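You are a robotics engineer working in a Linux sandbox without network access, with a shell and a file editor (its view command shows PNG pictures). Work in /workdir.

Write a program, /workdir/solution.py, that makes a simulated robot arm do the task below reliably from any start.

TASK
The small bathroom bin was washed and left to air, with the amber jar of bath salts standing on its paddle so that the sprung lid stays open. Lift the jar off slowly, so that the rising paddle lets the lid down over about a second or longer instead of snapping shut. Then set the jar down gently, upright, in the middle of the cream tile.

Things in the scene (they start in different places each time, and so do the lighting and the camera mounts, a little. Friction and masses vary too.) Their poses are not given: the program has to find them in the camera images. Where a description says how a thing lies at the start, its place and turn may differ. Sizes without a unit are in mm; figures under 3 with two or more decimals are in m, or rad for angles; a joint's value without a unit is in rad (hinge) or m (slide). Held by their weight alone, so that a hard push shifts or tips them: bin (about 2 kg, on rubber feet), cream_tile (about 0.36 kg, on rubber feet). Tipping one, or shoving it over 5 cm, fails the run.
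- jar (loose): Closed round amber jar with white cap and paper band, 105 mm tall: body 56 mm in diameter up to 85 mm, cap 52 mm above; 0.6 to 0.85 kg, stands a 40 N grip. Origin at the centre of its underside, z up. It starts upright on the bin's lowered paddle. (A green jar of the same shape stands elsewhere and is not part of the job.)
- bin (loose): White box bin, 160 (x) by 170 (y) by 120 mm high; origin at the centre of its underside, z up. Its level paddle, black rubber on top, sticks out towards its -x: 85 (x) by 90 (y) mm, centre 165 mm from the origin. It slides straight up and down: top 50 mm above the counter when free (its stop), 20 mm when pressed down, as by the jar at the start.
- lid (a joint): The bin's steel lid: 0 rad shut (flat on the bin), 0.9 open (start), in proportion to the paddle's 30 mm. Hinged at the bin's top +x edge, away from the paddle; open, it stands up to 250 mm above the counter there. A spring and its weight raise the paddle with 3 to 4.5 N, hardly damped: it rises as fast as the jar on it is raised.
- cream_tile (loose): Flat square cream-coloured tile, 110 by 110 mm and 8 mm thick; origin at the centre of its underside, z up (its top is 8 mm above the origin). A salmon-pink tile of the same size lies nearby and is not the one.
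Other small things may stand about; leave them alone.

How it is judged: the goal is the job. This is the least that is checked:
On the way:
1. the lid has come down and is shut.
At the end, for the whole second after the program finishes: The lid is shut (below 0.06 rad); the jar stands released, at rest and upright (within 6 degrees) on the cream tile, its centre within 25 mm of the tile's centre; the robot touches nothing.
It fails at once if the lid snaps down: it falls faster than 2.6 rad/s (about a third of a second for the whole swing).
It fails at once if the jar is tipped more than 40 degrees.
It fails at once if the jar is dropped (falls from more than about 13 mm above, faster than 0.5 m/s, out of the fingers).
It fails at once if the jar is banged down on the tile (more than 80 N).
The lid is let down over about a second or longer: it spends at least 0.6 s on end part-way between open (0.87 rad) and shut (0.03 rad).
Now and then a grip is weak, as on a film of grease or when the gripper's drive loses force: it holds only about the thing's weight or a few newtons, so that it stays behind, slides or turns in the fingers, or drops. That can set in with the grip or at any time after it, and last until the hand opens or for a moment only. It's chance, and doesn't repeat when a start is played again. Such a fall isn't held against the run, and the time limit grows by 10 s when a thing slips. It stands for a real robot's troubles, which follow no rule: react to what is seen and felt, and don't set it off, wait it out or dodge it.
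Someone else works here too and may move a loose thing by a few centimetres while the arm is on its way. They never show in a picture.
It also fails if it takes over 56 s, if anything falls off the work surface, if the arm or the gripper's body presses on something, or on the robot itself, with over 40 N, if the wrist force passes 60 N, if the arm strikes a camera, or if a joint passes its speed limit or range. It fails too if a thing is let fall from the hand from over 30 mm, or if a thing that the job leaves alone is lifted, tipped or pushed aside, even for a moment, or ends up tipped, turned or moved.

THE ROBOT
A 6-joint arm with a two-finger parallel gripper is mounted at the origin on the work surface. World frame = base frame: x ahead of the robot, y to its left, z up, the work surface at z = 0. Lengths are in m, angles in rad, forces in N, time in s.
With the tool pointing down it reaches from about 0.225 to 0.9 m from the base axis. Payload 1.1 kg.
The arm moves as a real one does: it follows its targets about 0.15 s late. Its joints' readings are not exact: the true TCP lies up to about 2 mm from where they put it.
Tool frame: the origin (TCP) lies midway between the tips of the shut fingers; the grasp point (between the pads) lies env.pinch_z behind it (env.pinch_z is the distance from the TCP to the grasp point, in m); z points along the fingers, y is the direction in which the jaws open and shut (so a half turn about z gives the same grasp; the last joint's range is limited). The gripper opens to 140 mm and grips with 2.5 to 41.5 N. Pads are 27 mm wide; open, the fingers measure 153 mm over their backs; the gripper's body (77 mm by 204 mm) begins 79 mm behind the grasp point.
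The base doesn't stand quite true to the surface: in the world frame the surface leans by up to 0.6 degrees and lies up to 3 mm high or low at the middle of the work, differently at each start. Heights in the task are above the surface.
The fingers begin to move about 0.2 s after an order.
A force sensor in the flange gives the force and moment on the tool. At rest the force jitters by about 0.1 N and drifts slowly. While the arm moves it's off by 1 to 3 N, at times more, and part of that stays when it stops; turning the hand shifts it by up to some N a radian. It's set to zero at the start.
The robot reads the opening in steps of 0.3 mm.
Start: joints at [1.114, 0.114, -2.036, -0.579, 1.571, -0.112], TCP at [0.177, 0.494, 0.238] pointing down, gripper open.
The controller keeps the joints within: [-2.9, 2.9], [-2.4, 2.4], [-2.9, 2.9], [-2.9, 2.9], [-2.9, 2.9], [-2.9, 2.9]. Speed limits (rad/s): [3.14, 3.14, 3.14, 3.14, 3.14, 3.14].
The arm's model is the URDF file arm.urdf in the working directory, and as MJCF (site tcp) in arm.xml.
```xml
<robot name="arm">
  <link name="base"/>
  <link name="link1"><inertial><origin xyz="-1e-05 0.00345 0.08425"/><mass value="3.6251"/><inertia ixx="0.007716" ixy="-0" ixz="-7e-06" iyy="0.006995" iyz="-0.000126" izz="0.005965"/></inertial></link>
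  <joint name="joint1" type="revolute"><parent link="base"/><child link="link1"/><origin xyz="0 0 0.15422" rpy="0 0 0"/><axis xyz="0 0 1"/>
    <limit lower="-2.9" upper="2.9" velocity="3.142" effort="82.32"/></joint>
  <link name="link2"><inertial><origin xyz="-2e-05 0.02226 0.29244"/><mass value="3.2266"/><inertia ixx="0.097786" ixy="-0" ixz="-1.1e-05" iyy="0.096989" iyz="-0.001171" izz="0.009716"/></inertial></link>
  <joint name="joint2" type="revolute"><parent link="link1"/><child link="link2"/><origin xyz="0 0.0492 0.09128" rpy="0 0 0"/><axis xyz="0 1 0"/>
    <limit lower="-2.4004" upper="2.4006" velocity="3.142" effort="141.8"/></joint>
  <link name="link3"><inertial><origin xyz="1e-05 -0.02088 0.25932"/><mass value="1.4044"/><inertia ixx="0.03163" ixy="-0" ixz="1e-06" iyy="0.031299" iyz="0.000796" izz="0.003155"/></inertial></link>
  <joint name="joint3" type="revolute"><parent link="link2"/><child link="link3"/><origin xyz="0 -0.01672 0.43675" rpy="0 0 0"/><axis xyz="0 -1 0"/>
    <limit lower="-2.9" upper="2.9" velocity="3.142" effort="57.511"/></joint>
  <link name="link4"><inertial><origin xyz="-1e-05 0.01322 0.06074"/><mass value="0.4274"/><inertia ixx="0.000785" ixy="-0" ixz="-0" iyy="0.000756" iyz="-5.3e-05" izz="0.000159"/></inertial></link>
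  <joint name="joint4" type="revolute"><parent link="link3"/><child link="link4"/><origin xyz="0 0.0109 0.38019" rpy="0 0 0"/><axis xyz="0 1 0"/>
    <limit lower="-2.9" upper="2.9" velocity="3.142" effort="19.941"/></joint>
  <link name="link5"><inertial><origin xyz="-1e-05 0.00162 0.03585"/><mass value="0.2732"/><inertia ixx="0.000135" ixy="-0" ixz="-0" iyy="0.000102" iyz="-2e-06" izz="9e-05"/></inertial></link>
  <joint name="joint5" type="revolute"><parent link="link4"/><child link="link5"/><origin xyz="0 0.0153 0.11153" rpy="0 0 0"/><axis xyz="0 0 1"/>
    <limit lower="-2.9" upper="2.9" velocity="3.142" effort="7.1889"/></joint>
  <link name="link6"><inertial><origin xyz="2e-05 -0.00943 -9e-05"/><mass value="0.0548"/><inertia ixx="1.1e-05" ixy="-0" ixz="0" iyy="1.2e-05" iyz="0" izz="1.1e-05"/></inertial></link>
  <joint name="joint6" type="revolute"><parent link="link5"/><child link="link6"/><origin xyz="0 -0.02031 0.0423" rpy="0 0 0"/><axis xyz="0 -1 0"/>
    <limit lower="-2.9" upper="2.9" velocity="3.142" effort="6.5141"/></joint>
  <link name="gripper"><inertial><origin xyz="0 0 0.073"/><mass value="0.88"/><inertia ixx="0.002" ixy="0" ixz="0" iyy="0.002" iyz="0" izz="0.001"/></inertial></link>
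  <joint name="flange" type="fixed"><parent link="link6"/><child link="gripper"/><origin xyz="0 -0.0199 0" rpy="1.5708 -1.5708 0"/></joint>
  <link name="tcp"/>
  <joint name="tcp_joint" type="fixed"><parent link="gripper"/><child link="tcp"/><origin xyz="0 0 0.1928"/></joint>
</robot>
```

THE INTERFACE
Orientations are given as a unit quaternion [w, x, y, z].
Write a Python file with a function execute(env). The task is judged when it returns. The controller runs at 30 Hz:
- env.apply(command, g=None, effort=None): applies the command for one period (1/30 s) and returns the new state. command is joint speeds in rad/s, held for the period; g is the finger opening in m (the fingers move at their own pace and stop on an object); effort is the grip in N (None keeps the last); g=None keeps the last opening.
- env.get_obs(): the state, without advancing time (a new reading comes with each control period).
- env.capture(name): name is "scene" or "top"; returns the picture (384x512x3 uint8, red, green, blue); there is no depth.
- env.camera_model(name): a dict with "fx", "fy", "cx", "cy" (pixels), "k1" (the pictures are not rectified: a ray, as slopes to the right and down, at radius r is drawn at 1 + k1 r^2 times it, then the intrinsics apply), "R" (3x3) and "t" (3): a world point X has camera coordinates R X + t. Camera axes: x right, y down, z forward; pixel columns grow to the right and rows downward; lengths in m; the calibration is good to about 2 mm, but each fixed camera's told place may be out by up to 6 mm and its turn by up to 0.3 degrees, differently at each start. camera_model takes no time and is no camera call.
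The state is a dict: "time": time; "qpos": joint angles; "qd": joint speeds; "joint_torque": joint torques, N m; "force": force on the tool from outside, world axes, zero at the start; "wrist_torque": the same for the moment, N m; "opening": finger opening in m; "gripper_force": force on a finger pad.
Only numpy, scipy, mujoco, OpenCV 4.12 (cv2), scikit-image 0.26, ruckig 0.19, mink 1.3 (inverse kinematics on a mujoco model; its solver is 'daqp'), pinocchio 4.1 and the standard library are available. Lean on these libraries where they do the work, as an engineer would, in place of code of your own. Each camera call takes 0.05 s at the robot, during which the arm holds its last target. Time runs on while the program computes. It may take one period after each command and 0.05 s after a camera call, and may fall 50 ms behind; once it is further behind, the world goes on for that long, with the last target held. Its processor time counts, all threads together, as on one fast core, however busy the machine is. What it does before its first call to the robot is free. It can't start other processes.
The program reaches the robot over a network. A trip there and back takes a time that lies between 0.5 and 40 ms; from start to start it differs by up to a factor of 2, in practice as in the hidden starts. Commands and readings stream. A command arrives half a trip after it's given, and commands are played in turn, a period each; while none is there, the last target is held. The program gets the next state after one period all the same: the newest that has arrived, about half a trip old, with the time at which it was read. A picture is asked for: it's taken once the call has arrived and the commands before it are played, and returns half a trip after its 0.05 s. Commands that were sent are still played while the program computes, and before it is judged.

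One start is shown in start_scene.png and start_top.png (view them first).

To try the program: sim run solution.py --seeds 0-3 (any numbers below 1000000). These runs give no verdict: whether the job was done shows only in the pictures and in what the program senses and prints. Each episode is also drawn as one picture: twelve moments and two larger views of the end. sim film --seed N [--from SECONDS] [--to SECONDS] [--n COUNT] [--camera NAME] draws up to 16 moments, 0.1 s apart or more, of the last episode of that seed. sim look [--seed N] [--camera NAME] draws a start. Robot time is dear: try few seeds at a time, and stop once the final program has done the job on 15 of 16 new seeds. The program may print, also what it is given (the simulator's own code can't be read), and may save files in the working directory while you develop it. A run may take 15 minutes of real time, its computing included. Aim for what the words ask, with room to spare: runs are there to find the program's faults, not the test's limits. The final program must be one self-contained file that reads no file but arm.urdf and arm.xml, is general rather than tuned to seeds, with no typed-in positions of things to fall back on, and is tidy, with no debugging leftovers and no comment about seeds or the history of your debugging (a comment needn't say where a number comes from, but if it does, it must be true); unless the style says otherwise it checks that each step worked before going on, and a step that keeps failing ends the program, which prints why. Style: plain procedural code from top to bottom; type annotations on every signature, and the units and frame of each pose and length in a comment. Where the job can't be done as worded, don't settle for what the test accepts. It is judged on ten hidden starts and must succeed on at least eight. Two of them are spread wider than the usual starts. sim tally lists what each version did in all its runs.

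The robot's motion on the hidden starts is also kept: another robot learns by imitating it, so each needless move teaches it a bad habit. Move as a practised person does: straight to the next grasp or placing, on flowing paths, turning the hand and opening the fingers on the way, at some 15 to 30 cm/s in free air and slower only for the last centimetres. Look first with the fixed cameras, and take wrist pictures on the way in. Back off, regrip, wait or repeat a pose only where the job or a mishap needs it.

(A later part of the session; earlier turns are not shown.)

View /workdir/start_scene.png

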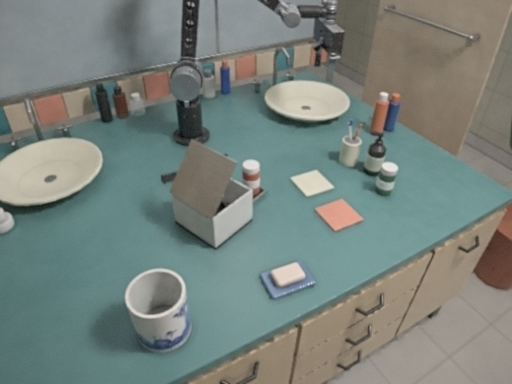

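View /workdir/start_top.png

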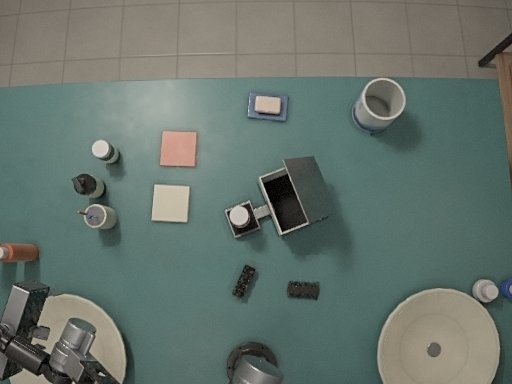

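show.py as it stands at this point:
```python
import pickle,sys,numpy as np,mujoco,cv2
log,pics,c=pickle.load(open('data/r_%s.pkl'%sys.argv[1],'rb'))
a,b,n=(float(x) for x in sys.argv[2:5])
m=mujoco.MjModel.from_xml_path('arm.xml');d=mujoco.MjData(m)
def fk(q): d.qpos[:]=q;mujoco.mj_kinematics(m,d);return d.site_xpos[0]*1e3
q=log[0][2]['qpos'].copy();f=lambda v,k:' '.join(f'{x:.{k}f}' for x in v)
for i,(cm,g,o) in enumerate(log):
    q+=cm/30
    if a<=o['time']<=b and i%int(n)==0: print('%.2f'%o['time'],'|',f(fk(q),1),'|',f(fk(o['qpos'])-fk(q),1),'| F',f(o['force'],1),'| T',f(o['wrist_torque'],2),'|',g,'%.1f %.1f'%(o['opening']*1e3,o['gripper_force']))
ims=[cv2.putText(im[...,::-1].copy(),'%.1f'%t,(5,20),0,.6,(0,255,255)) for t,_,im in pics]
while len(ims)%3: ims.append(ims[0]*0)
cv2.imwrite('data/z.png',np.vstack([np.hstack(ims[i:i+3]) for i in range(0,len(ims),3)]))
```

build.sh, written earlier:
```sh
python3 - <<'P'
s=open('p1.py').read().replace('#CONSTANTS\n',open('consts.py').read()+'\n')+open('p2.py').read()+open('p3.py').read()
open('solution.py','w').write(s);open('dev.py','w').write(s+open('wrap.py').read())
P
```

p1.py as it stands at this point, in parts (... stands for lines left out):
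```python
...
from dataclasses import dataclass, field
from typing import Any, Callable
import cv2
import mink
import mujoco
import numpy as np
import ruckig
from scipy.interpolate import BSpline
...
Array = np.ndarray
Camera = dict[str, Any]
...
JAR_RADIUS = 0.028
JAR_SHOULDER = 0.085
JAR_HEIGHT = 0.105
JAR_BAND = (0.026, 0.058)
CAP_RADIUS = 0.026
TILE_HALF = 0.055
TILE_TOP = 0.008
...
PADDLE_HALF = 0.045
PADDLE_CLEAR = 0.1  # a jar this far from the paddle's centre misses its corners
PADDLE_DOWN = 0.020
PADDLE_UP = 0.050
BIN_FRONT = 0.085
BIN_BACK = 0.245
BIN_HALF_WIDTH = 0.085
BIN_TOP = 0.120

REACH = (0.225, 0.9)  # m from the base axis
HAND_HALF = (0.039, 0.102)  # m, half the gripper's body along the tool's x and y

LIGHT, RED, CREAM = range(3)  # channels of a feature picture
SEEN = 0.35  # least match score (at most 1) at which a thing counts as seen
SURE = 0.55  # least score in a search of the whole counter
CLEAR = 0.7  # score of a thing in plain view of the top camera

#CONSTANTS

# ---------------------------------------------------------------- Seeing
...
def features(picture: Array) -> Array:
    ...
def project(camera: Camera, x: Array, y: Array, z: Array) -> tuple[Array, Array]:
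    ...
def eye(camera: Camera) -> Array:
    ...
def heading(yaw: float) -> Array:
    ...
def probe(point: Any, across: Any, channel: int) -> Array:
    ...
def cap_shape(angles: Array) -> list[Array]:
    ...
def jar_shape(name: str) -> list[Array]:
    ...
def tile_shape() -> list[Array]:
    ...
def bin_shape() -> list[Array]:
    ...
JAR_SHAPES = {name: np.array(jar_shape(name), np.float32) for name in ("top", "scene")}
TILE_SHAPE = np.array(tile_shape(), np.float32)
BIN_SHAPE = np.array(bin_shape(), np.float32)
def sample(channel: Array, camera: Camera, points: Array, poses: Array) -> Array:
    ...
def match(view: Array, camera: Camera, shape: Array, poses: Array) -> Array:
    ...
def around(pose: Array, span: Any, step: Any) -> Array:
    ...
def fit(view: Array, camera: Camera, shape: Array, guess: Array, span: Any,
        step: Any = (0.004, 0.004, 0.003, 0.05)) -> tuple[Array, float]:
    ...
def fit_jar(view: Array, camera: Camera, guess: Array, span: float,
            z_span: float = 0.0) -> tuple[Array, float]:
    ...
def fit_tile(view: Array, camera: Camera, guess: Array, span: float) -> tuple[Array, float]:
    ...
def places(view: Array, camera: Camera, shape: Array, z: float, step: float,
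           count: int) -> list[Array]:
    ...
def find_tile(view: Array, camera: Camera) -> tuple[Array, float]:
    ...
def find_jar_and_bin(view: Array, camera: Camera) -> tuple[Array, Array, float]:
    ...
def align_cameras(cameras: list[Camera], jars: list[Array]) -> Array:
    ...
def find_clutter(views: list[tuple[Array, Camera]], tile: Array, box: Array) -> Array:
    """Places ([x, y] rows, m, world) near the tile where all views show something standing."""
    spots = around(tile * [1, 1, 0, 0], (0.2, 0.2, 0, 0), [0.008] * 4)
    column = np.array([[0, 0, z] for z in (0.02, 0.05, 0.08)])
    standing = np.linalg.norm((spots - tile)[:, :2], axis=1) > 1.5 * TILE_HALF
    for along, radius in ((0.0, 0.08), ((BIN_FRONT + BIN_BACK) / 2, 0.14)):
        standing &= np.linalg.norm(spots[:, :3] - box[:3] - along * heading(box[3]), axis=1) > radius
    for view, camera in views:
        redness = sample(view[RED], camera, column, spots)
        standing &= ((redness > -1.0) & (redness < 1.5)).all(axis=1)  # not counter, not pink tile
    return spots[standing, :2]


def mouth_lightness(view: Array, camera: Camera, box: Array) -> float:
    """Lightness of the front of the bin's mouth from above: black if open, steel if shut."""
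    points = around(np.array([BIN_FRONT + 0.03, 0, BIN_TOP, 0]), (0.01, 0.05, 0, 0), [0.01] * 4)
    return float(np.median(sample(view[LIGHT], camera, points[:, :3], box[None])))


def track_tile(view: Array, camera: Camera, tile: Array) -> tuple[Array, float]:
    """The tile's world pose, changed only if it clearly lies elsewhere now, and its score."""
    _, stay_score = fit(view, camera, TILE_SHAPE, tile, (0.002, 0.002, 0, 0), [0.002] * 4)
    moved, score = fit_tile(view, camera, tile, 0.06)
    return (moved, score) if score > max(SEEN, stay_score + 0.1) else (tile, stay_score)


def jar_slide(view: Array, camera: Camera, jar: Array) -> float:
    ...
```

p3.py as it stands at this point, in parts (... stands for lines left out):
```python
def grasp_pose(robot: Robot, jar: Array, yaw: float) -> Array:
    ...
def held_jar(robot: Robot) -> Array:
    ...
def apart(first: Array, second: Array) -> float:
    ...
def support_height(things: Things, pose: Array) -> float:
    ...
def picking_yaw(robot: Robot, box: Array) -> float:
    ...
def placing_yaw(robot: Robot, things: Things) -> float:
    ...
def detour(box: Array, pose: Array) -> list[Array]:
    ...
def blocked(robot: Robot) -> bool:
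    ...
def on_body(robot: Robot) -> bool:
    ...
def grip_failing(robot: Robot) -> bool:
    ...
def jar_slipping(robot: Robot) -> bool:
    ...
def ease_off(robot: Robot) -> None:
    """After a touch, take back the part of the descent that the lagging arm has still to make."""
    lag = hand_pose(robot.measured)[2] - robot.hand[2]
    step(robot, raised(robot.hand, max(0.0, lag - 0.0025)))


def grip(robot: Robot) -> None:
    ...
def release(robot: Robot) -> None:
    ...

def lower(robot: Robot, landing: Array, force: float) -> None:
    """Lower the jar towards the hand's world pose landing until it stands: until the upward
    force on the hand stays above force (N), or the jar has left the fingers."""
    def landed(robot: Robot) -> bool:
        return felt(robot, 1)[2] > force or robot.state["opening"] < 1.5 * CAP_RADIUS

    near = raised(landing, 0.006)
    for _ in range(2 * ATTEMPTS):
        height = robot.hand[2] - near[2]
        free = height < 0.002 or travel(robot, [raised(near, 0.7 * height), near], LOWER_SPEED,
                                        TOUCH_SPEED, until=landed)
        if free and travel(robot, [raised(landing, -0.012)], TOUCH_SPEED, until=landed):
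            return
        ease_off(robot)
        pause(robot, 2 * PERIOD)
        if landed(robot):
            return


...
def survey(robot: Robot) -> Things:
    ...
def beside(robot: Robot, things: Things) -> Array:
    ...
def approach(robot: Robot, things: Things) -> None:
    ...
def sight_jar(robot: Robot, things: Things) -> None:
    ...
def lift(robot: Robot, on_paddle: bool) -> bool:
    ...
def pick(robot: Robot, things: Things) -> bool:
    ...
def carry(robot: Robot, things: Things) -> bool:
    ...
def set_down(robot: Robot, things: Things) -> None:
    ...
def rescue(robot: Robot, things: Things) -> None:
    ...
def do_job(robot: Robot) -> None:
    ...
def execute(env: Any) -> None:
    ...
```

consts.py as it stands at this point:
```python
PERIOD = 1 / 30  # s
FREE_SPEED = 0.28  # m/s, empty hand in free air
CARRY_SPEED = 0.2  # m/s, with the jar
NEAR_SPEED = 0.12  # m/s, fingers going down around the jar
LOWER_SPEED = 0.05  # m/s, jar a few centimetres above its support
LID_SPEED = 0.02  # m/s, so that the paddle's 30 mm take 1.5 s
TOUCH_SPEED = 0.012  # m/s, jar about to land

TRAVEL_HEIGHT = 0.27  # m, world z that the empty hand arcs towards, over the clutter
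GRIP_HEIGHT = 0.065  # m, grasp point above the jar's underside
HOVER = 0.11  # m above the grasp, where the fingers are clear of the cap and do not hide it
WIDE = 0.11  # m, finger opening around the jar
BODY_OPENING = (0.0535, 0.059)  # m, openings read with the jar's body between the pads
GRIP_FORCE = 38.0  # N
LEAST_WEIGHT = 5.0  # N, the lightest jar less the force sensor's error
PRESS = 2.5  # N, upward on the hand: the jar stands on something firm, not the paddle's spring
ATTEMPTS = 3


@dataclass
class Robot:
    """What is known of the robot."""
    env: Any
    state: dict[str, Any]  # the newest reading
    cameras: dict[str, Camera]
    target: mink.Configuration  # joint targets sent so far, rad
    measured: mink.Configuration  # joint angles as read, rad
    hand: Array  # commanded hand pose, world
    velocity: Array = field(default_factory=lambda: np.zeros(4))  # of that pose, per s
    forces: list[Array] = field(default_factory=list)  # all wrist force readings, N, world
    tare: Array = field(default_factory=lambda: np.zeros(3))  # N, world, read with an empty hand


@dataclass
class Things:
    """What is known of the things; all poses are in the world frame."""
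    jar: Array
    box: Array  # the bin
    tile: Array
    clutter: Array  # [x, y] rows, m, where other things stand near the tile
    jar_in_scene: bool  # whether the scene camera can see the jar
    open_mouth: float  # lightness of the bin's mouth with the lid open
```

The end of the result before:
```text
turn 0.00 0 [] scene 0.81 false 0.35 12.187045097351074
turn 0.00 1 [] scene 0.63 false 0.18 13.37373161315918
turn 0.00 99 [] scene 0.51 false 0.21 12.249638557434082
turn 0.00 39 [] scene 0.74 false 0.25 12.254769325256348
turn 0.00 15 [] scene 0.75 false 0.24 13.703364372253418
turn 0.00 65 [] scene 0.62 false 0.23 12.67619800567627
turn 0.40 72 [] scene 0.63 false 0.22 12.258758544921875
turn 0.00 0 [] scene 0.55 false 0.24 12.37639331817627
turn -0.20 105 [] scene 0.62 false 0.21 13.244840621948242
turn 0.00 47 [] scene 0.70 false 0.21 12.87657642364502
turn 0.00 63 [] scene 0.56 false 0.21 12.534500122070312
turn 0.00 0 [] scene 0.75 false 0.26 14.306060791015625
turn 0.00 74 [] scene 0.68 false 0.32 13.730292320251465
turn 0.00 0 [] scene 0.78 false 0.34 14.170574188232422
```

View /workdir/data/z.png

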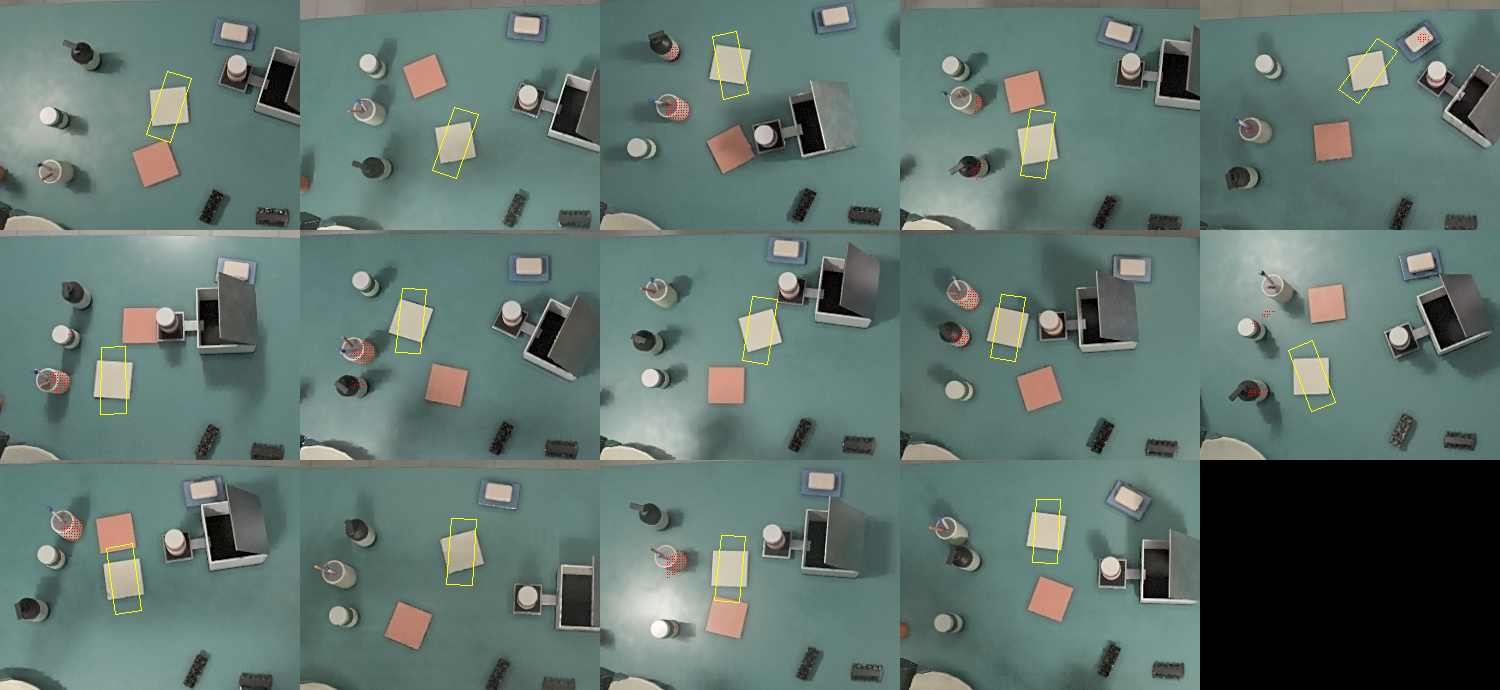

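```bash
cd /workdir; python3 - <<'E'
s=open('p1.py').read()
s=s.replace("SEEN = 0.35","SEEN = 0.4")
s=s.replace("""        standing &= ((redness > -1.0) & (redness < 1.5)).all(axis=1)  # not counter, not pink tile
""","""        neutral = (redness > -1.0) & (redness < 1.5)  # neither the counter nor the pink tile
        dark = sample(view[LIGHT], camera, column, spots) < 14.7
        standing &= (neutral | dark).all(axis=1)
""")
open('p1.py','w').write(s)
E
cat >> wrap.py <<'E'
np.set_printoptions(precision=3,suppress=True)
def _spy(n,fmt):
    f=globals()[n]
    def g(*a,**k):
        r=f(*a,**k);m=fmt(a,r)
        if m: print(' .',n,m)
        return r
    globals()[n]=g
_spy('jar_slide',lambda a,r:r and '%.4f'%r)
_spy('track_tile',lambda a,r:'%s %s %.2f'%(a[1]['name'],(r[0]-a[2])[:2],r[1]))
_spy('fit_jar',lambda a,r:a[3]>.02 and '%s %s %.2f'%(a[1]['name'],(r[0]-a[2])[:2],r[1]))
_spy('mouth_lightness',lambda a,r:'%.1f'%r)
E
sh build.sh; sim run dev.py --seeds 1-6
```

```text
seed 1: ran (11.97 s)
  peaks (forces smoothed over 0.04 s; joint_speed as a share of its limit): {'wrist_N': 9.56, 'joint_speed': 0.26}
  printed:
     . fit_jar scene [ 0.01  -0.008] 0.56
     . mouth_lightness 12.5
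     . fit_jar scene [-0.     0.001] 0.48
     . track_tile top [0. 0.] 0.98
     . track_tile scene [0. 0.] 0.67
     . fit_jar scene [-0.     0.001] 0.63
     . mouth_lightness 16.9
    Done: the lid is shut and the jar is seen 1 mm from the tile's centre.
    log 40301
seed 2: ran (12.84 s)
  peaks (forces smoothed over 0.04 s; joint_speed as a share of its limit): {'wrist_N': 8.17, 'joint_speed': 0.2}; upsets: ['cream_tile was moved 19 mm at 7.7 s']
  printed:
     . fit_jar scene [-0.008  0.004] 0.81
     . mouth_lightness 12.2
     . fit_jar scene [0. 0.] 0.80
     . track_tile top [0. 0.] 0.99
     . track_tile scene [ 0.017 -0.013] 0.71
     . fit_jar scene [-0.001  0.003] 0.74
     . mouth_lightness 16.7
    Done: the lid is shut and the jar is seen 3 mm from the tile's centre.
    log 28383
seed 3: ran (12.67 s)
  peaks (forces smoothed over 0.04 s; joint_speed as a share of its limit): {'wrist_N': 17.89, 'joint_speed': 0.31}; upsets: ['cream_tile was moved 25 mm at 1.0 s']
  printed:
     . fit_jar scene [0.003 0.001] 0.70
     . mouth_lightness 12.9
     . fit_jar scene [0. 0.] 0.69
     . track_tile top [-0.012  0.021] 0.97
     . track_tile scene [0. 0.] 0.58
     . fit_jar scene [0.002 0.   ] 0.76
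     . mouth_lightness 17.2
    Done: the lid is shut and the jar is seen 2 mm from the tile's centre.
    log 61231
seed 4: ran (12.77 s)
  peaks (forces smoothed over 0.04 s; joint_speed as a share of its limit): {'wrist_N': 8.14, 'joint_speed': 0.2}
  printed:
     . fit_jar scene [-0.007  0.004] 0.75
     . mouth_lightness 13.7
     . fit_jar scene [0. 0.] 0.75
     . track_tile top [0. 0.] 0.98
     . track_tile scene [0. 0.] 0.84
     . fit_jar scene [-0.004  0.005] 0.70
     . mouth_lightness 17.6
    Done: the lid is shut and the jar is seen 7 mm from the tile's centre.
    log 461
seed 5: ran (12.07 s)
  peaks (forces smoothed over 0.04 s; joint_speed as a share of its limit): {'wrist_N': 8.63, 'joint_speed': 0.21}
  printed:
     . fit_jar scene [-0.001 -0.002] 0.55
     . mouth_lightness 12.4
     . fit_jar scene [0. 0.] 0.54
     . track_tile top [0. 0.] 0.95
     . track_tile scene [0. 0.] 0.71
     . fit_jar scene [-0.     0.002] 0.60
     . mouth_lightness 16.5
    Done: the lid is shut and the jar is seen 2 mm from the tile's centre.
    log 39870
seed 6: ran (12.51 s)
  peaks (forces smoothed over 0.04 s; joint_speed as a share of its limit): {'wrist_N': 9.18, 'joint_speed': 0.27}
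  printed:
     . fit_jar scene [-0.008  0.001] 0.75
     . mouth_lightness 14.3
     . fit_jar scene [0. 0.] 0.75
     . track_tile top [0. 0.] 0.99
     . track_tile scene [0. 0.] 0.87
     . fit_jar scene [0.    0.003] 0.66
     . mouth_lightness 17.7
    Done: the lid is shut and the jar is seen 3 mm from the tile's centre.
    log 44333
seed 1 drawn, picture: /workdir/pics/film_21_1.png
seed 2 drawn, picture: /workdir/pics/film_21_2.png
seed 3 drawn, picture: /workdir/pics/film_21_3.png
seed 4 drawn, picture: /workdir/pics/film_21_4.png
seed 5 drawn, picture: /workdir/pics/film_21_5.png
seed 6 drawn, picture: /workdir/pics/film_21_6.png
6 run
```

View /workdir/pics/film_21_3.png

```bash
cd /workdir; python3 show.py 61231 3.5 12 2
```

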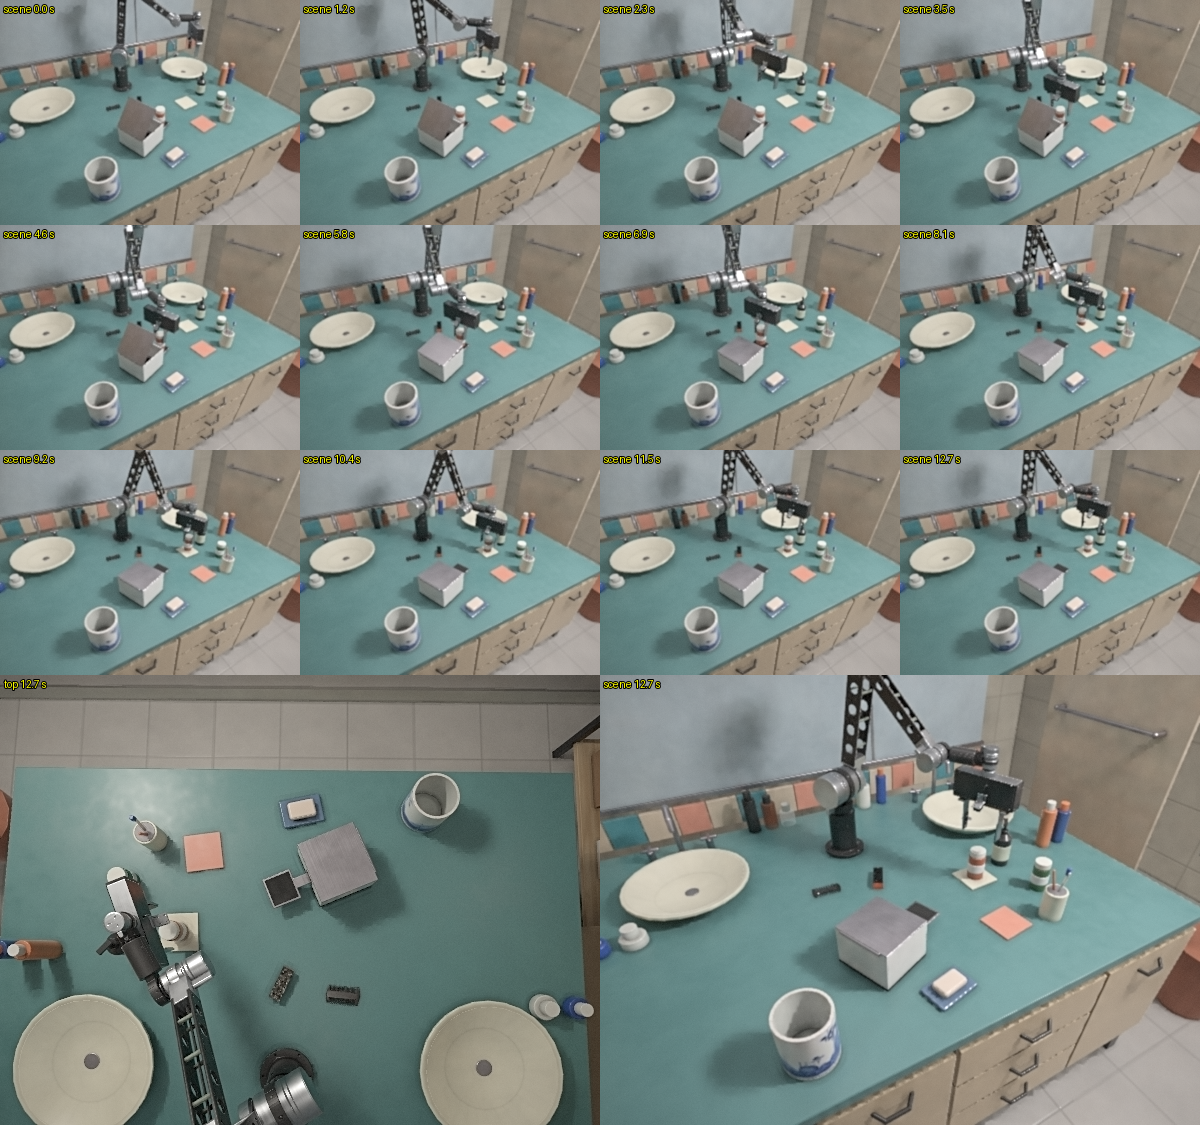

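```text
3.52 | 519.3 23.0 88.3 | 1.2 -0.2 18.4 | F -1.8 0.8 0.2 | T 0.01 0.04 0.01 | None 109.9 0.0
3.58 | 519.3 23.0 81.0 | 1.2 -0.2 17.7 | F -2.4 0.6 -0.0 | T 0.01 0.04 0.01 | None 109.9 0.0
3.65 | 519.3 23.0 75.9 | 1.2 -0.2 14.9 | F -0.9 -0.2 0.3 | T 0.00 0.02 0.01 | None 109.9 0.0
3.72 | 519.3 23.0 73.8 | 0.9 -0.1 9.8 | F -1.1 0.2 -0.1 | T 0.02 0.03 0.01 | None 109.9 0.0
3.78 | 519.3 23.0 73.5 | 0.6 -0.1 4.8 | F -1.1 0.2 -0.1 | T 0.01 0.03 0.01 | None 109.9 0.0
3.85 | 519.3 23.0 73.5 | 0.5 -0.1 2.0 | F -1.8 0.2 -0.6 | T 0.01 0.04 0.01 | 0.0 109.9 0.0
3.92 | 519.3 23.0 73.5 | 0.8 -0.1 1.3 | F -1.4 0.8 -0.2 | T 0.01 0.04 0.00 | 0.0 109.9 0.0
3.98 | 519.3 23.0 73.5 | 1.1 -0.1 1.3 | F -1.6 0.4 -0.1 | T 0.01 0.02 0.01 | 0.0 109.9 0.0
4.05 | 519.3 23.0 73.5 | 1.3 -0.2 1.4 | F -1.7 0.5 -0.0 | T 0.00 0.03 -0.00 | 0.0 102.7 0.0
4.12 | 519.3 23.0 73.5 | 1.3 -0.2 1.4 | F -1.6 0.5 -0.1 | T 0.01 0.03 0.01 | 0.0 89.8 0.0
4.18 | 519.3 23.0 73.5 | 1.3 -0.2 1.3 | F -1.5 0.8 -0.5 | T -0.00 0.04 0.00 | 0.0 75.8 0.0
4.25 | 519.3 23.0 73.5 | 1.2 -0.2 1.1 | F -1.6 0.8 -0.2 | T 0.00 0.03 0.01 | 0.0 61.4 0.0
4.32 | 519.3 23.0 73.5 | 1.0 -0.2 0.9 | F -1.5 0.6 0.6 | T 0.10 0.08 0.01 | 0.0 55.1 38.0
4.38 | 519.3 23.0 73.5 | 1.1 -0.2 0.9 | F -1.9 0.6 1.5 | T 0.05 0.13 0.00 | None 55.1 38.0
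4.45 | 519.3 23.0 74.4 | 1.1 -0.2 0.0 | F -1.8 0.6 1.5 | T 0.05 0.13 0.00 | None 55.1 38.0
4.52 | 519.3 23.0 75.7 | 1.1 -0.2 -1.3 | F -2.0 0.8 1.2 | T 0.05 0.12 -0.00 | None 55.1 38.0
4.58 | 519.3 23.0 77.0 | 0.8 -0.2 -2.6 | F -0.3 0.2 -1.4 | T -0.02 -0.33 0.01 | None 55.1 38.0
4.65 | 519.3 23.0 78.4 | -0.0 -0.1 -3.6 | F -0.6 0.8 -3.1 | T 0.03 -0.31 -0.00 | None 55.1 38.0
4.72 | 519.3 23.0 79.7 | -0.3 -0.1 -3.7 | F -0.7 0.9 -3.2 | T 0.03 -0.30 -0.00 | None 55.1 38.0
4.78 | 519.3 23.0 81.0 | -0.3 -0.1 -3.5 | F -1.2 -0.1 -3.1 | T -0.01 -0.11 0.01 | None 55.1 38.0
4.85 | 519.3 23.0 82.4 | -0.3 -0.1 -3.3 | F -2.0 0.9 -3.7 | T -0.04 0.03 0.00 | None 55.1 38.0
4.92 | 519.3 23.0 83.7 | -0.3 -0.1 -3.2 | F -2.5 0.3 -3.7 | T -0.07 0.16 0.01 | None 55.1 38.0
4.98 | 519.3 23.0 85.1 | -0.2 -0.1 -3.1 | F -2.9 0.4 -3.9 | T -0.07 0.22 0.02 | None 55.1 38.0
5.05 | 519.3 23.0 86.4 | -0.1 -0.1 -2.9 | F -2.2 0.1 -3.8 | T -0.03 0.22 0.01 | None 55.1 38.0
5.12 | 519.3 23.0 87.7 | 0.2 -0.1 -2.7 | F -1.8 0.1 -3.4 | T -0.01 0.21 0.01 | None 55.1 38.0
5.18 | 519.3 23.0 89.1 | 0.4 -0.1 -2.6 | F -2.5 0.3 -3.8 | T -0.02 0.21 0.00 | None 55.1 38.0
5.25 | 519.3 23.0 90.4 | 0.6 -0.1 -2.5 | F -2.3 0.1 -3.6 | T -0.01 0.21 0.01 | None 55.1 38.0
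5.32 | 519.3 23.0 91.8 | 0.6 -0.1 -2.4 | F -2.2 -0.0 -3.2 | T -0.01 0.21 0.01 | None 55.1 38.0
5.38 | 519.3 23.0 93.1 | 0.7 -0.1 -2.4 | F -1.9 0.2 -3.6 | T -0.02 0.20 0.01 | None 55.1 38.0
5.45 | 519.3 23.0 94.4 | 0.7 -0.1 -2.3 | F -1.9 0.3 -3.3 | T -0.02 0.20 0.02 | None 55.1 38.0
5.52 | 519.3 23.0 95.8 | 0.8 -0.1 -2.3 | F -2.4 0.7 -4.0 | T -0.02 0.21 0.01 | None 55.1 38.0
5.58 | 519.3 23.0 97.1 | 0.8 -0.1 -2.3 | F -2.0 0.4 -3.9 | T -0.02 0.21 0.01 | None 55.1 38.0
5.65 | 519.3 23.0 98.4 | 0.8 -0.1 -2.3 | F -1.8 0.5 -3.7 | T -0.04 0.19 0.01 | None 55.1 38.0
5.72 | 519.3 23.0 99.8 | 0.8 -0.1 -2.3 | F -2.3 0.8 -3.3 | T -0.04 0.19 0.01 | None 55.1 38.0
5.78 | 519.3 23.0 101.1 | 0.8 -0.1 -2.3 | F -1.9 -0.1 -4.1 | T -0.04 0.19 0.00 | None 55.1 38.0
5.85 | 519.3 23.0 102.5 | 0.8 -0.1 -2.3 | F -2.2 0.4 -4.3 | T -0.04 0.19 0.02 | None 55.1 38.0
5.92 | 519.3 23.0 103.8 | 0.8 -0.1 -2.2 | F -2.9 0.5 -4.5 | T -0.05 0.19 0.01 | None 55.1 38.0
5.98 | 519.3 23.0 105.1 | 0.8 -0.1 -2.2 | F -2.3 0.6 -4.1 | T -0.04 0.18 0.01 | None 55.1 38.0
6.05 | 519.3 23.0 106.5 | 0.8 -0.1 -2.2 | F -2.4 0.2 -4.0 | T -0.04 0.18 0.01 | None 55.1 38.0
6.12 | 519.3 23.0 107.8 | 0.5 -0.0 -2.6 | F -1.2 0.4 -7.1 | T 0.01 0.00 0.01 | None 55.1 38.0
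6.18 | 519.3 23.0 109.1 | 0.1 -0.0 -3.0 | F -1.2 0.3 -7.3 | T -0.00 0.03 0.01 | None 55.1 38.0
6.25 | 519.3 23.0 110.5 | 0.2 -0.0 -3.0 | F -1.8 0.5 -7.0 | T -0.01 0.01 0.02 | None 55.1 38.0
6.32 | 519.3 23.0 111.8 | 0.4 -0.0 -2.7 | F -1.5 0.7 -7.5 | T -0.01 0.01 0.01 | None 55.1 38.0
6.38 | 519.3 23.0 113.2 | 0.6 -0.1 -2.5 | F -1.1 0.7 -7.5 | T -0.01 0.01 0.01 | None 55.1 38.0
6.45 | 519.3 23.0 114.5 | 0.7 -0.1 -2.4 | F -1.4 0.3 -7.1 | T -0.01 0.02 0.01 | None 55.1 38.0
6.52 | 519.3 23.0 115.8 | 0.8 -0.1 -2.3 | F -1.9 0.3 -7.3 | T -0.01 0.02 0.01 | None 55.1 38.0
6.69 | 519.2 23.2 117.2 | 1.0 -0.1 -0.4 | F -1.6 1.0 -7.2 | T -0.01 0.00 0.00 | None 55.1 38.0
6.76 | 518.5 24.8 118.6 | 1.7 -1.7 -1.4 | F -1.0 0.8 -7.3 | T -0.04 -0.01 0.01 | None 55.1 38.0
6.83 | 516.8 29.0 120.2 | 3.0 -5.4 -2.4 | F -1.7 -0.1 -8.1 | T -0.07 0.02 0.00 | None 55.1 38.0
6.89 | 513.7 36.3 121.6 | 5.7 -10.7 -2.3 | F -0.8 -0.8 -8.4 | T -0.13 -0.03 0.02 | None 55.1 38.0
6.96 | 509.5 46.3 122.9 | 8.9 -16.6 -1.6 | F -0.5 -0.1 -7.0 | T -0.16 -0.08 0.02 | None 55.1 38.0
7.03 | 504.5 58.2 123.9 | 11.0 -21.3 -1.0 | F 0.3 -1.8 -7.5 | T -0.16 -0.06 0.01 | None 55.1 38.0
7.09 | 499.3 70.5 124.7 | 11.7 -23.9 -0.7 | F 0.4 -0.2 -6.8 | T -0.11 -0.01 0.02 | None 55.1 38.0
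7.16 | 494.1 82.8 125.2 | 11.8 -24.7 -0.4 | F -1.3 -0.4 -7.7 | T -0.04 0.00 0.01 | None 55.1 38.0
7.22 | 489.0 95.1 125.6 | 11.8 -24.9 -0.1 | F -0.2 0.4 -7.5 | T -0.02 0.01 0.01 | None 55.1 38.0
7.29 | 483.8 107.4 125.9 | 11.6 -25.0 0.0 | F -1.8 -0.3 -7.5 | T -0.01 0.01 0.01 | None 55.1 38.0
7.36 | 478.6 119.7 126.2 | 11.4 -24.9 0.2 | F -1.5 0.0 -7.3 | T -0.02 0.02 0.01 | None 55.1 38.0
7.42 | 473.4 132.0 126.3 | 11.4 -24.9 0.3 | F -1.1 1.2 -7.5 | T -0.02 0.01 0.01 | None 55.1 38.0
7.49 | 468.3 144.3 126.4 | 11.4 -24.9 0.5 | F -0.3 0.1 -6.5 | T -0.02 0.02 0.02 | None 55.1 38.0
7.56 | 463.1 156.6 126.5 | 11.4 -24.9 0.6 | F -0.3 -0.5 -7.5 | T -0.02 0.02 0.01 | None 55.1 38.0
7.62 | 457.9 168.9 126.5 | 11.3 -24.9 0.7 | F -0.6 0.7 -7.5 | T -0.01 0.01 0.01 | None 55.1 38.0
7.69 | 452.7 181.2 126.4 | 11.3 -24.9 0.8 | F -1.9 -0.5 -7.7 | T -0.02 0.01 0.01 | None 55.1 38.0
7.76 | 447.5 193.5 126.2 | 11.3 -24.9 1.1 | F -2.1 -0.1 -7.0 | T -0.01 0.02 0.01 | None 55.1 38.0
7.83 | 442.4 205.8 125.9 | 11.3 -24.9 1.4 | F -1.9 -1.2 -6.5 | T -0.03 0.01 0.01 | None 55.1 38.0
7.89 | 437.2 218.1 125.3 | 11.3 -24.9 1.9 | F -1.8 -0.6 -5.4 | T -0.02 0.02 0.02 | None 55.1 38.0
7.96 | 432.0 230.4 124.5 | 11.2 -24.9 2.7 | F -1.8 0.2 -6.1 | T -0.01 -0.01 0.01 | None 55.1 38.0
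8.03 | 426.9 242.7 123.4 | 10.7 -25.0 3.1 | F -2.4 0.4 -5.9 | T -0.02 0.03 0.01 | None 55.1 38.0
8.09 | 421.7 254.9 122.0 | 10.2 -25.1 3.5 | F -0.8 0.5 -6.6 | T -0.03 0.03 0.02 | None 55.1 38.0
8.16 | 416.6 267.1 120.0 | 10.1 -25.1 4.3 | F -1.9 -0.3 -7.0 | T -0.03 0.02 0.01 | None 55.1 38.0
8.22 | 411.5 279.1 117.5 | 10.1 -24.9 5.5 | F -1.9 0.4 -6.7 | T -0.02 0.01 -0.00 | None 55.1 38.0
8.29 | 406.5 291.0 114.0 | 10.1 -24.6 7.1 | F -2.1 0.8 -5.4 | T -0.02 0.01 0.01 | None 55.1 38.0
8.36 | 402.0 301.7 109.2 | 9.6 -23.2 9.4 | F -0.6 0.3 -6.4 | T -0.00 0.02 0.01 | None 55.1 38.0
8.43 | 398.8 309.4 103.4 | 8.0 -19.3 11.8 | F -1.4 -0.8 -6.2 | T 0.04 0.04 0.00 | None 55.1 38.0
8.49 | 397.2 313.2 97.7 | 5.3 -12.8 12.9 | F -1.4 0.6 -6.9 | T 0.12 0.08 0.02 | None 55.1 38.0
8.56 | 396.7 314.3 93.8 | 2.7 -6.4 11.3 | F -0.6 1.5 -7.2 | T 0.16 0.07 0.01 | None 55.1 38.0
8.62 | 396.7 314.4 91.5 | 0.9 -2.4 7.9 | F -1.8 1.3 -7.4 | T 0.10 0.10 0.02 | None 55.1 38.0
8.74 | 396.7 314.4 89.2 | 0.7 0.1 4.3 | F -1.7 1.1 -7.7 | T 0.01 0.04 0.01 | None 55.1 38.0
8.81 | 396.7 314.4 86.0 | 1.3 0.4 6.2 | F -1.3 -0.0 -6.7 | T -0.03 0.01 0.01 | None 55.1 38.0
8.88 | 396.7 314.4 82.7 | 1.7 0.7 7.8 | F -1.6 0.0 -6.6 | T -0.01 -0.00 0.02 | None 55.1 38.0
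8.94 | 396.7 314.4 79.3 | 1.7 0.7 8.2 | F -0.7 0.3 -6.7 | T -0.01 0.01 0.00 | None 55.1 38.0
9.01 | 396.7 314.4 76.0 | 1.4 0.5 8.0 | F -0.8 0.1 -7.2 | T -0.02 0.02 0.01 | None 55.1 38.0
9.07 | 396.7 314.4 72.7 | 1.1 0.3 7.7 | F -1.0 1.2 -7.0 | T -0.02 0.03 0.00 | None 55.1 38.0
9.14 | 396.7 314.4 69.7 | 1.0 0.3 7.2 | F -1.1 0.0 -7.1 | T -0.02 0.02 0.01 | None 55.1 38.0
9.21 | 396.7 314.4 67.9 | 1.0 0.3 5.6 | F -1.6 0.5 -6.6 | T -0.02 0.01 0.01 | None 55.1 38.0
9.28 | 396.7 314.4 67.1 | 0.9 0.2 3.5 | F -1.9 0.0 -7.5 | T -0.01 0.01 0.02 | None 55.1 38.0
9.34 | 396.7 314.4 66.3 | 0.7 0.1 2.4 | F -2.0 0.3 -7.3 | T -0.02 0.04 0.02 | None 55.1 38.0
9.41 | 396.7 314.4 65.5 | 0.8 0.3 2.1 | F -1.6 0.5 -7.2 | T -0.02 0.02 0.01 | None 55.1 38.0
9.47 | 396.7 314.4 64.7 | 0.9 0.5 2.3 | F -1.5 0.1 -6.8 | T -0.02 0.01 0.01 | None 55.1 38.0
9.54 | 396.7 314.4 63.9 | 1.0 0.6 2.5 | F -1.3 0.3 -6.7 | T -0.01 0.02 0.01 | None 55.1 38.0
9.61 | 396.7 314.4 63.1 | 1.0 0.6 2.5 | F -1.6 0.3 -6.7 | T -0.01 0.02 0.00 | None 55.1 38.0
9.68 | 396.7 314.4 62.3 | 0.9 0.6 2.5 | F -1.4 -0.0 -6.8 | T -0.01 0.01 0.01 | None 55.1 38.0
9.74 | 396.7 314.4 61.5 | 0.9 0.6 2.4 | F -1.2 0.2 -6.7 | T -0.02 0.02 0.01 | None 55.1 38.0
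9.81 | 396.7 314.4 60.7 | 0.9 0.5 2.3 | F -1.4 0.4 -6.9 | T -0.02 0.02 0.01 | None 55.1 38.0
9.88 | 396.7 314.4 59.9 | 0.9 0.7 2.4 | F -4.8 -0.1 -0.5 | T -0.22 0.94 -0.02 | None 55.1 38.0
9.94 | 396.7 314.4 59.9 | 0.9 0.9 2.3 | F -9.9 -5.2 12.5 | T -1.35 2.34 -0.01 | None 55.1 38.0
10.01 | 396.7 314.4 59.9 | 0.9 0.9 2.3 | F -10.5 -5.7 13.5 | T -1.47 2.52 -0.01 | 0.11 55.1 38.0
10.07 | 396.7 314.4 59.9 | 0.9 0.9 2.3 | F -10.6 -5.5 14.0 | T -1.53 2.62 -0.01 | 0.11 55.1 38.0
10.14 | 396.7 314.4 59.9 | 0.9 0.9 2.3 | F -11.0 -5.7 14.2 | T -1.55 2.63 -0.02 | 0.11 55.1 38.0
10.21 | 396.7 314.4 59.9 | 1.3 1.1 2.4 | F -0.9 0.4 -0.3 | T -0.01 -0.01 0.01 | 0.11 57.7 0.0
10.28 | 396.7 314.4 59.9 | 1.9 1.4 2.4 | F -1.3 0.3 -0.3 | T 0.02 0.03 0.02 | 0.11 68.6 0.0
10.34 | 396.7 314.4 59.9 | 1.8 1.4 1.9 | F -1.8 0.0 -0.6 | T -0.01 0.04 0.01 | 0.11 82.4 0.0
10.41 | 396.7 314.4 60.1 | 1.7 1.3 1.3 | F -1.6 0.3 -0.5 | T 0.00 0.03 0.02 | None 96.7 0.0
10.47 | 396.7 314.4 62.2 | 1.5 1.2 -0.9 | F -2.0 0.2 -0.5 | T 0.00 0.03 0.02 | None 106.5 0.0
10.54 | 396.7 314.4 67.1 | 1.0 0.8 -6.1 | F -1.4 0.7 -0.0 | T 0.00 0.03 0.01 | None 109.1 0.0
10.61 | 396.7 314.4 75.1 | 0.3 0.4 -12.5 | F -1.4 -0.1 -1.4 | T 0.00 0.03 0.01 | None 109.9 0.0
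10.68 | 396.7 314.4 86.1 | 0.1 0.3 -18.9 | F -2.1 0.3 -2.2 | T -0.00 0.03 0.01 | None 109.9 0.0
10.74 | 396.7 314.4 100.0 | 0.1 0.3 -24.8 | F -1.1 1.2 -2.3 | T -0.00 0.03 0.00 | None 109.9 0.0
10.81 | 396.7 314.4 115.7 | 0.3 0.4 -29.6 | F -1.9 1.5 -1.8 | T -0.01 0.03 0.01 | None 109.9 0.0
10.88 | 396.7 314.4 131.3 | 0.4 0.5 -31.8 | F -1.6 0.5 -1.4 | T -0.00 0.03 0.01 | None 109.9 0.0
10.94 | 396.7 314.4 145.3 | 0.8 0.7 -30.5 | F -1.6 0.2 -0.8 | T -0.01 0.03 0.01 | None 109.9 0.0
11.01 | 396.7 314.4 156.3 | 1.2 1.0 -26.0 | F -0.5 0.9 -0.6 | T -0.01 0.02 0.00 | None 109.9 0.0
11.07 | 396.7 314.4 164.3 | 1.5 1.2 -19.9 | F -1.8 1.4 -1.3 | T -0.01 0.03 0.00 | None 109.9 0.0
11.14 | 396.7 314.4 169.2 | 1.7 1.3 -13.3 | F -1.3 0.3 -1.1 | T 0.00 0.03 0.02 | None 109.9 0.0
11.21 | 396.7 314.4 171.2 | 1.7 1.3 -6.9 | F -0.9 0.9 0.6 | T 0.00 0.04 0.01 | None 109.9 0.0
11.28 | 396.7 314.4 171.5 | 1.6 1.2 -2.0 | F -1.6 0.7 -0.5 | T -0.01 0.03 0.01 | None 109.9 0.0
```

```bash
cd /workdir; sed -i 's/lag - 0.0025/lag - 0.0012/' p3.py; sed -i 's/TOUCH_SPEED = 0.012/TOUCH_SPEED = 0.01/' consts.py; sed -i 's/near = raised(landing, 0.006)/near = raised(landing, 0.005)/' p3.py; sh build.sh; sim run dev.py --seeds 7-14 | grep -v drawn
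```

```text
seed 7: ran (12.04 s)
  peaks (forces smoothed over 0.04 s; joint_speed as a share of its limit): {'wrist_N': 7.81, 'joint_speed': 0.25}
  printed:
     . fit_jar scene [-0.005  0.01 ] 0.62
     . mouth_lightness 12.7
     . fit_jar scene [0. 0.] 0.59
     . track_tile top [0. 0.] 0.97
     . track_tile scene [0. 0.] 0.69
     . fit_jar scene [-0.004  0.005] 0.67
     . mouth_lightness 18.0
    Done: the lid is shut and the jar is seen 6 mm from the tile's centre.
    log 82634
seed 8: ran (11.74 s)
  peaks (forces smoothed over 0.04 s; joint_speed as a share of its limit): {'wrist_N': 8.15, 'joint_speed': 0.25}; upsets: ['cream_tile was moved 16 mm at 3.1 s']
  printed:
     . fit_jar scene [ 0.012 -0.001] 0.62
     . mouth_lightness 13.2
     . fit_jar scene [0. 0.] 0.61
     . track_tile top [0.009 0.013] 0.99
     . track_tile scene [0. 0.] 0.76
     . fit_jar scene [ 0.003 -0.004] 0.67
     . mouth_lightness 17.6
    Done: the lid is shut and the jar is seen 5 mm from the tile's centre.
    log 53625
seed 9: ran (13.57 s)
  peaks (forces smoothed over 0.04 s; joint_speed as a share of its limit): {'wrist_N': 13.34, 'joint_speed': 0.23}; upsets: ['cream_tile was moved 22 mm at 8.5 s']
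  printed:
     . fit_jar scene [-0.008 -0.001] 0.74
     . mouth_lightness 12.3
     . fit_jar scene [0. 0.] 0.73
     . track_tile top [0. 0.] 0.99
     . track_tile scene [-0.019 -0.008] 0.67
     . fit_jar scene [-0.002  0.003] 0.64
     . mouth_lightness 17.1
    Done: the lid is shut and the jar is seen 4 mm from the tile's centre.
    log 79787
seed 10: ran (12.41 s)
  peaks (forces smoothed over 0.04 s; joint_speed as a share of its limit): {'wrist_N': 8.48, 'joint_speed': 0.23}
  printed:
     . fit_jar scene [0.002 0.005] 0.63
     . mouth_lightness 13.4
     . fit_jar scene [0. 0.] 0.51
     . track_tile top [0. 0.] 0.98
     . track_tile scene [0. 0.] 0.73
     . fit_jar scene [-0.006  0.005] 0.48
     . mouth_lightness 17.0
    Done: the lid is shut and the jar is seen 8 mm from the tile's centre.
    log 45576
seed 11: ran (12.27 s)
  peaks (forces smoothed over 0.04 s; joint_speed as a share of its limit): {'wrist_N': 8.51, 'joint_speed': 0.26}
  printed:
     . fit_jar scene [ 0.005 -0.008] 0.78
     . mouth_lightness 14.2
     . fit_jar scene [0. 0.] 0.78
     . track_tile top [0. 0.] 0.99
     . track_tile scene [0. 0.] 0.78
     . fit_jar scene [-0.006  0.   ] 0.79
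     . mouth_lightness 17.9
    Done: the lid is shut and the jar is seen 6 mm from the tile's centre.
    log 66389
seed 12: ran (11.84 s)
  peaks (forces smoothed over 0.04 s; joint_speed as a share of its limit): {'wrist_N': 7.12, 'joint_speed': 0.31}
  printed:
     . fit_jar scene [ 0.008 -0.008] 0.51
     . mouth_lightness 12.2
     . fit_jar scene [-0.  0.] 0.50
     . track_tile top [0. 0.] 0.97
     . track_tile scene [0. 0.] 0.76
     . fit_jar scene [0. 0.] 0.76
     . mouth_lightness 17.4
    Done: the lid is shut and the jar is seen 0 mm from the tile's centre.
    log 19392
seed 13: ran (11.37 s)
  peaks (forces smoothed over 0.04 s; joint_speed as a share of its limit): {'wrist_N': 8.75, 'joint_speed': 0.22}; upsets: ['cream_tile was moved 32 mm at 1.7 s']
  printed:
     . fit_jar scene [-0.007 -0.006] 0.68
     . mouth_lightness 13.7
     . fit_jar scene [-0.002 -0.   ] 0.60
     . track_tile top [-0.018 -0.026] 0.95
     . track_tile scene [0. 0.] 0.72
     . fit_jar scene [0.004 0.002] 0.67
     . mouth_lightness 17.4
    Done: the lid is shut and the jar is seen 4 mm from the tile's centre.
    log 13015
seed 14: ran (12.94 s)
  peaks (forces smoothed over 0.04 s; joint_speed as a share of its limit): {'wrist_N': 8.62, 'joint_speed': 0.32}
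  printed:
     . fit_jar scene [-0.006  0.001] 0.74
     . mouth_lightness 13.0
     . fit_jar scene [0. 0.] 0.74
     . track_tile top [0. 0.] 0.98
     . track_tile scene [0. 0.] 0.74
     . fit_jar scene [0.    0.003] 0.79
     . mouth_lightness 17.9
    Done: the lid is shut and the jar is seen 3 mm from the tile's centre.
    log 43861
8 run
```

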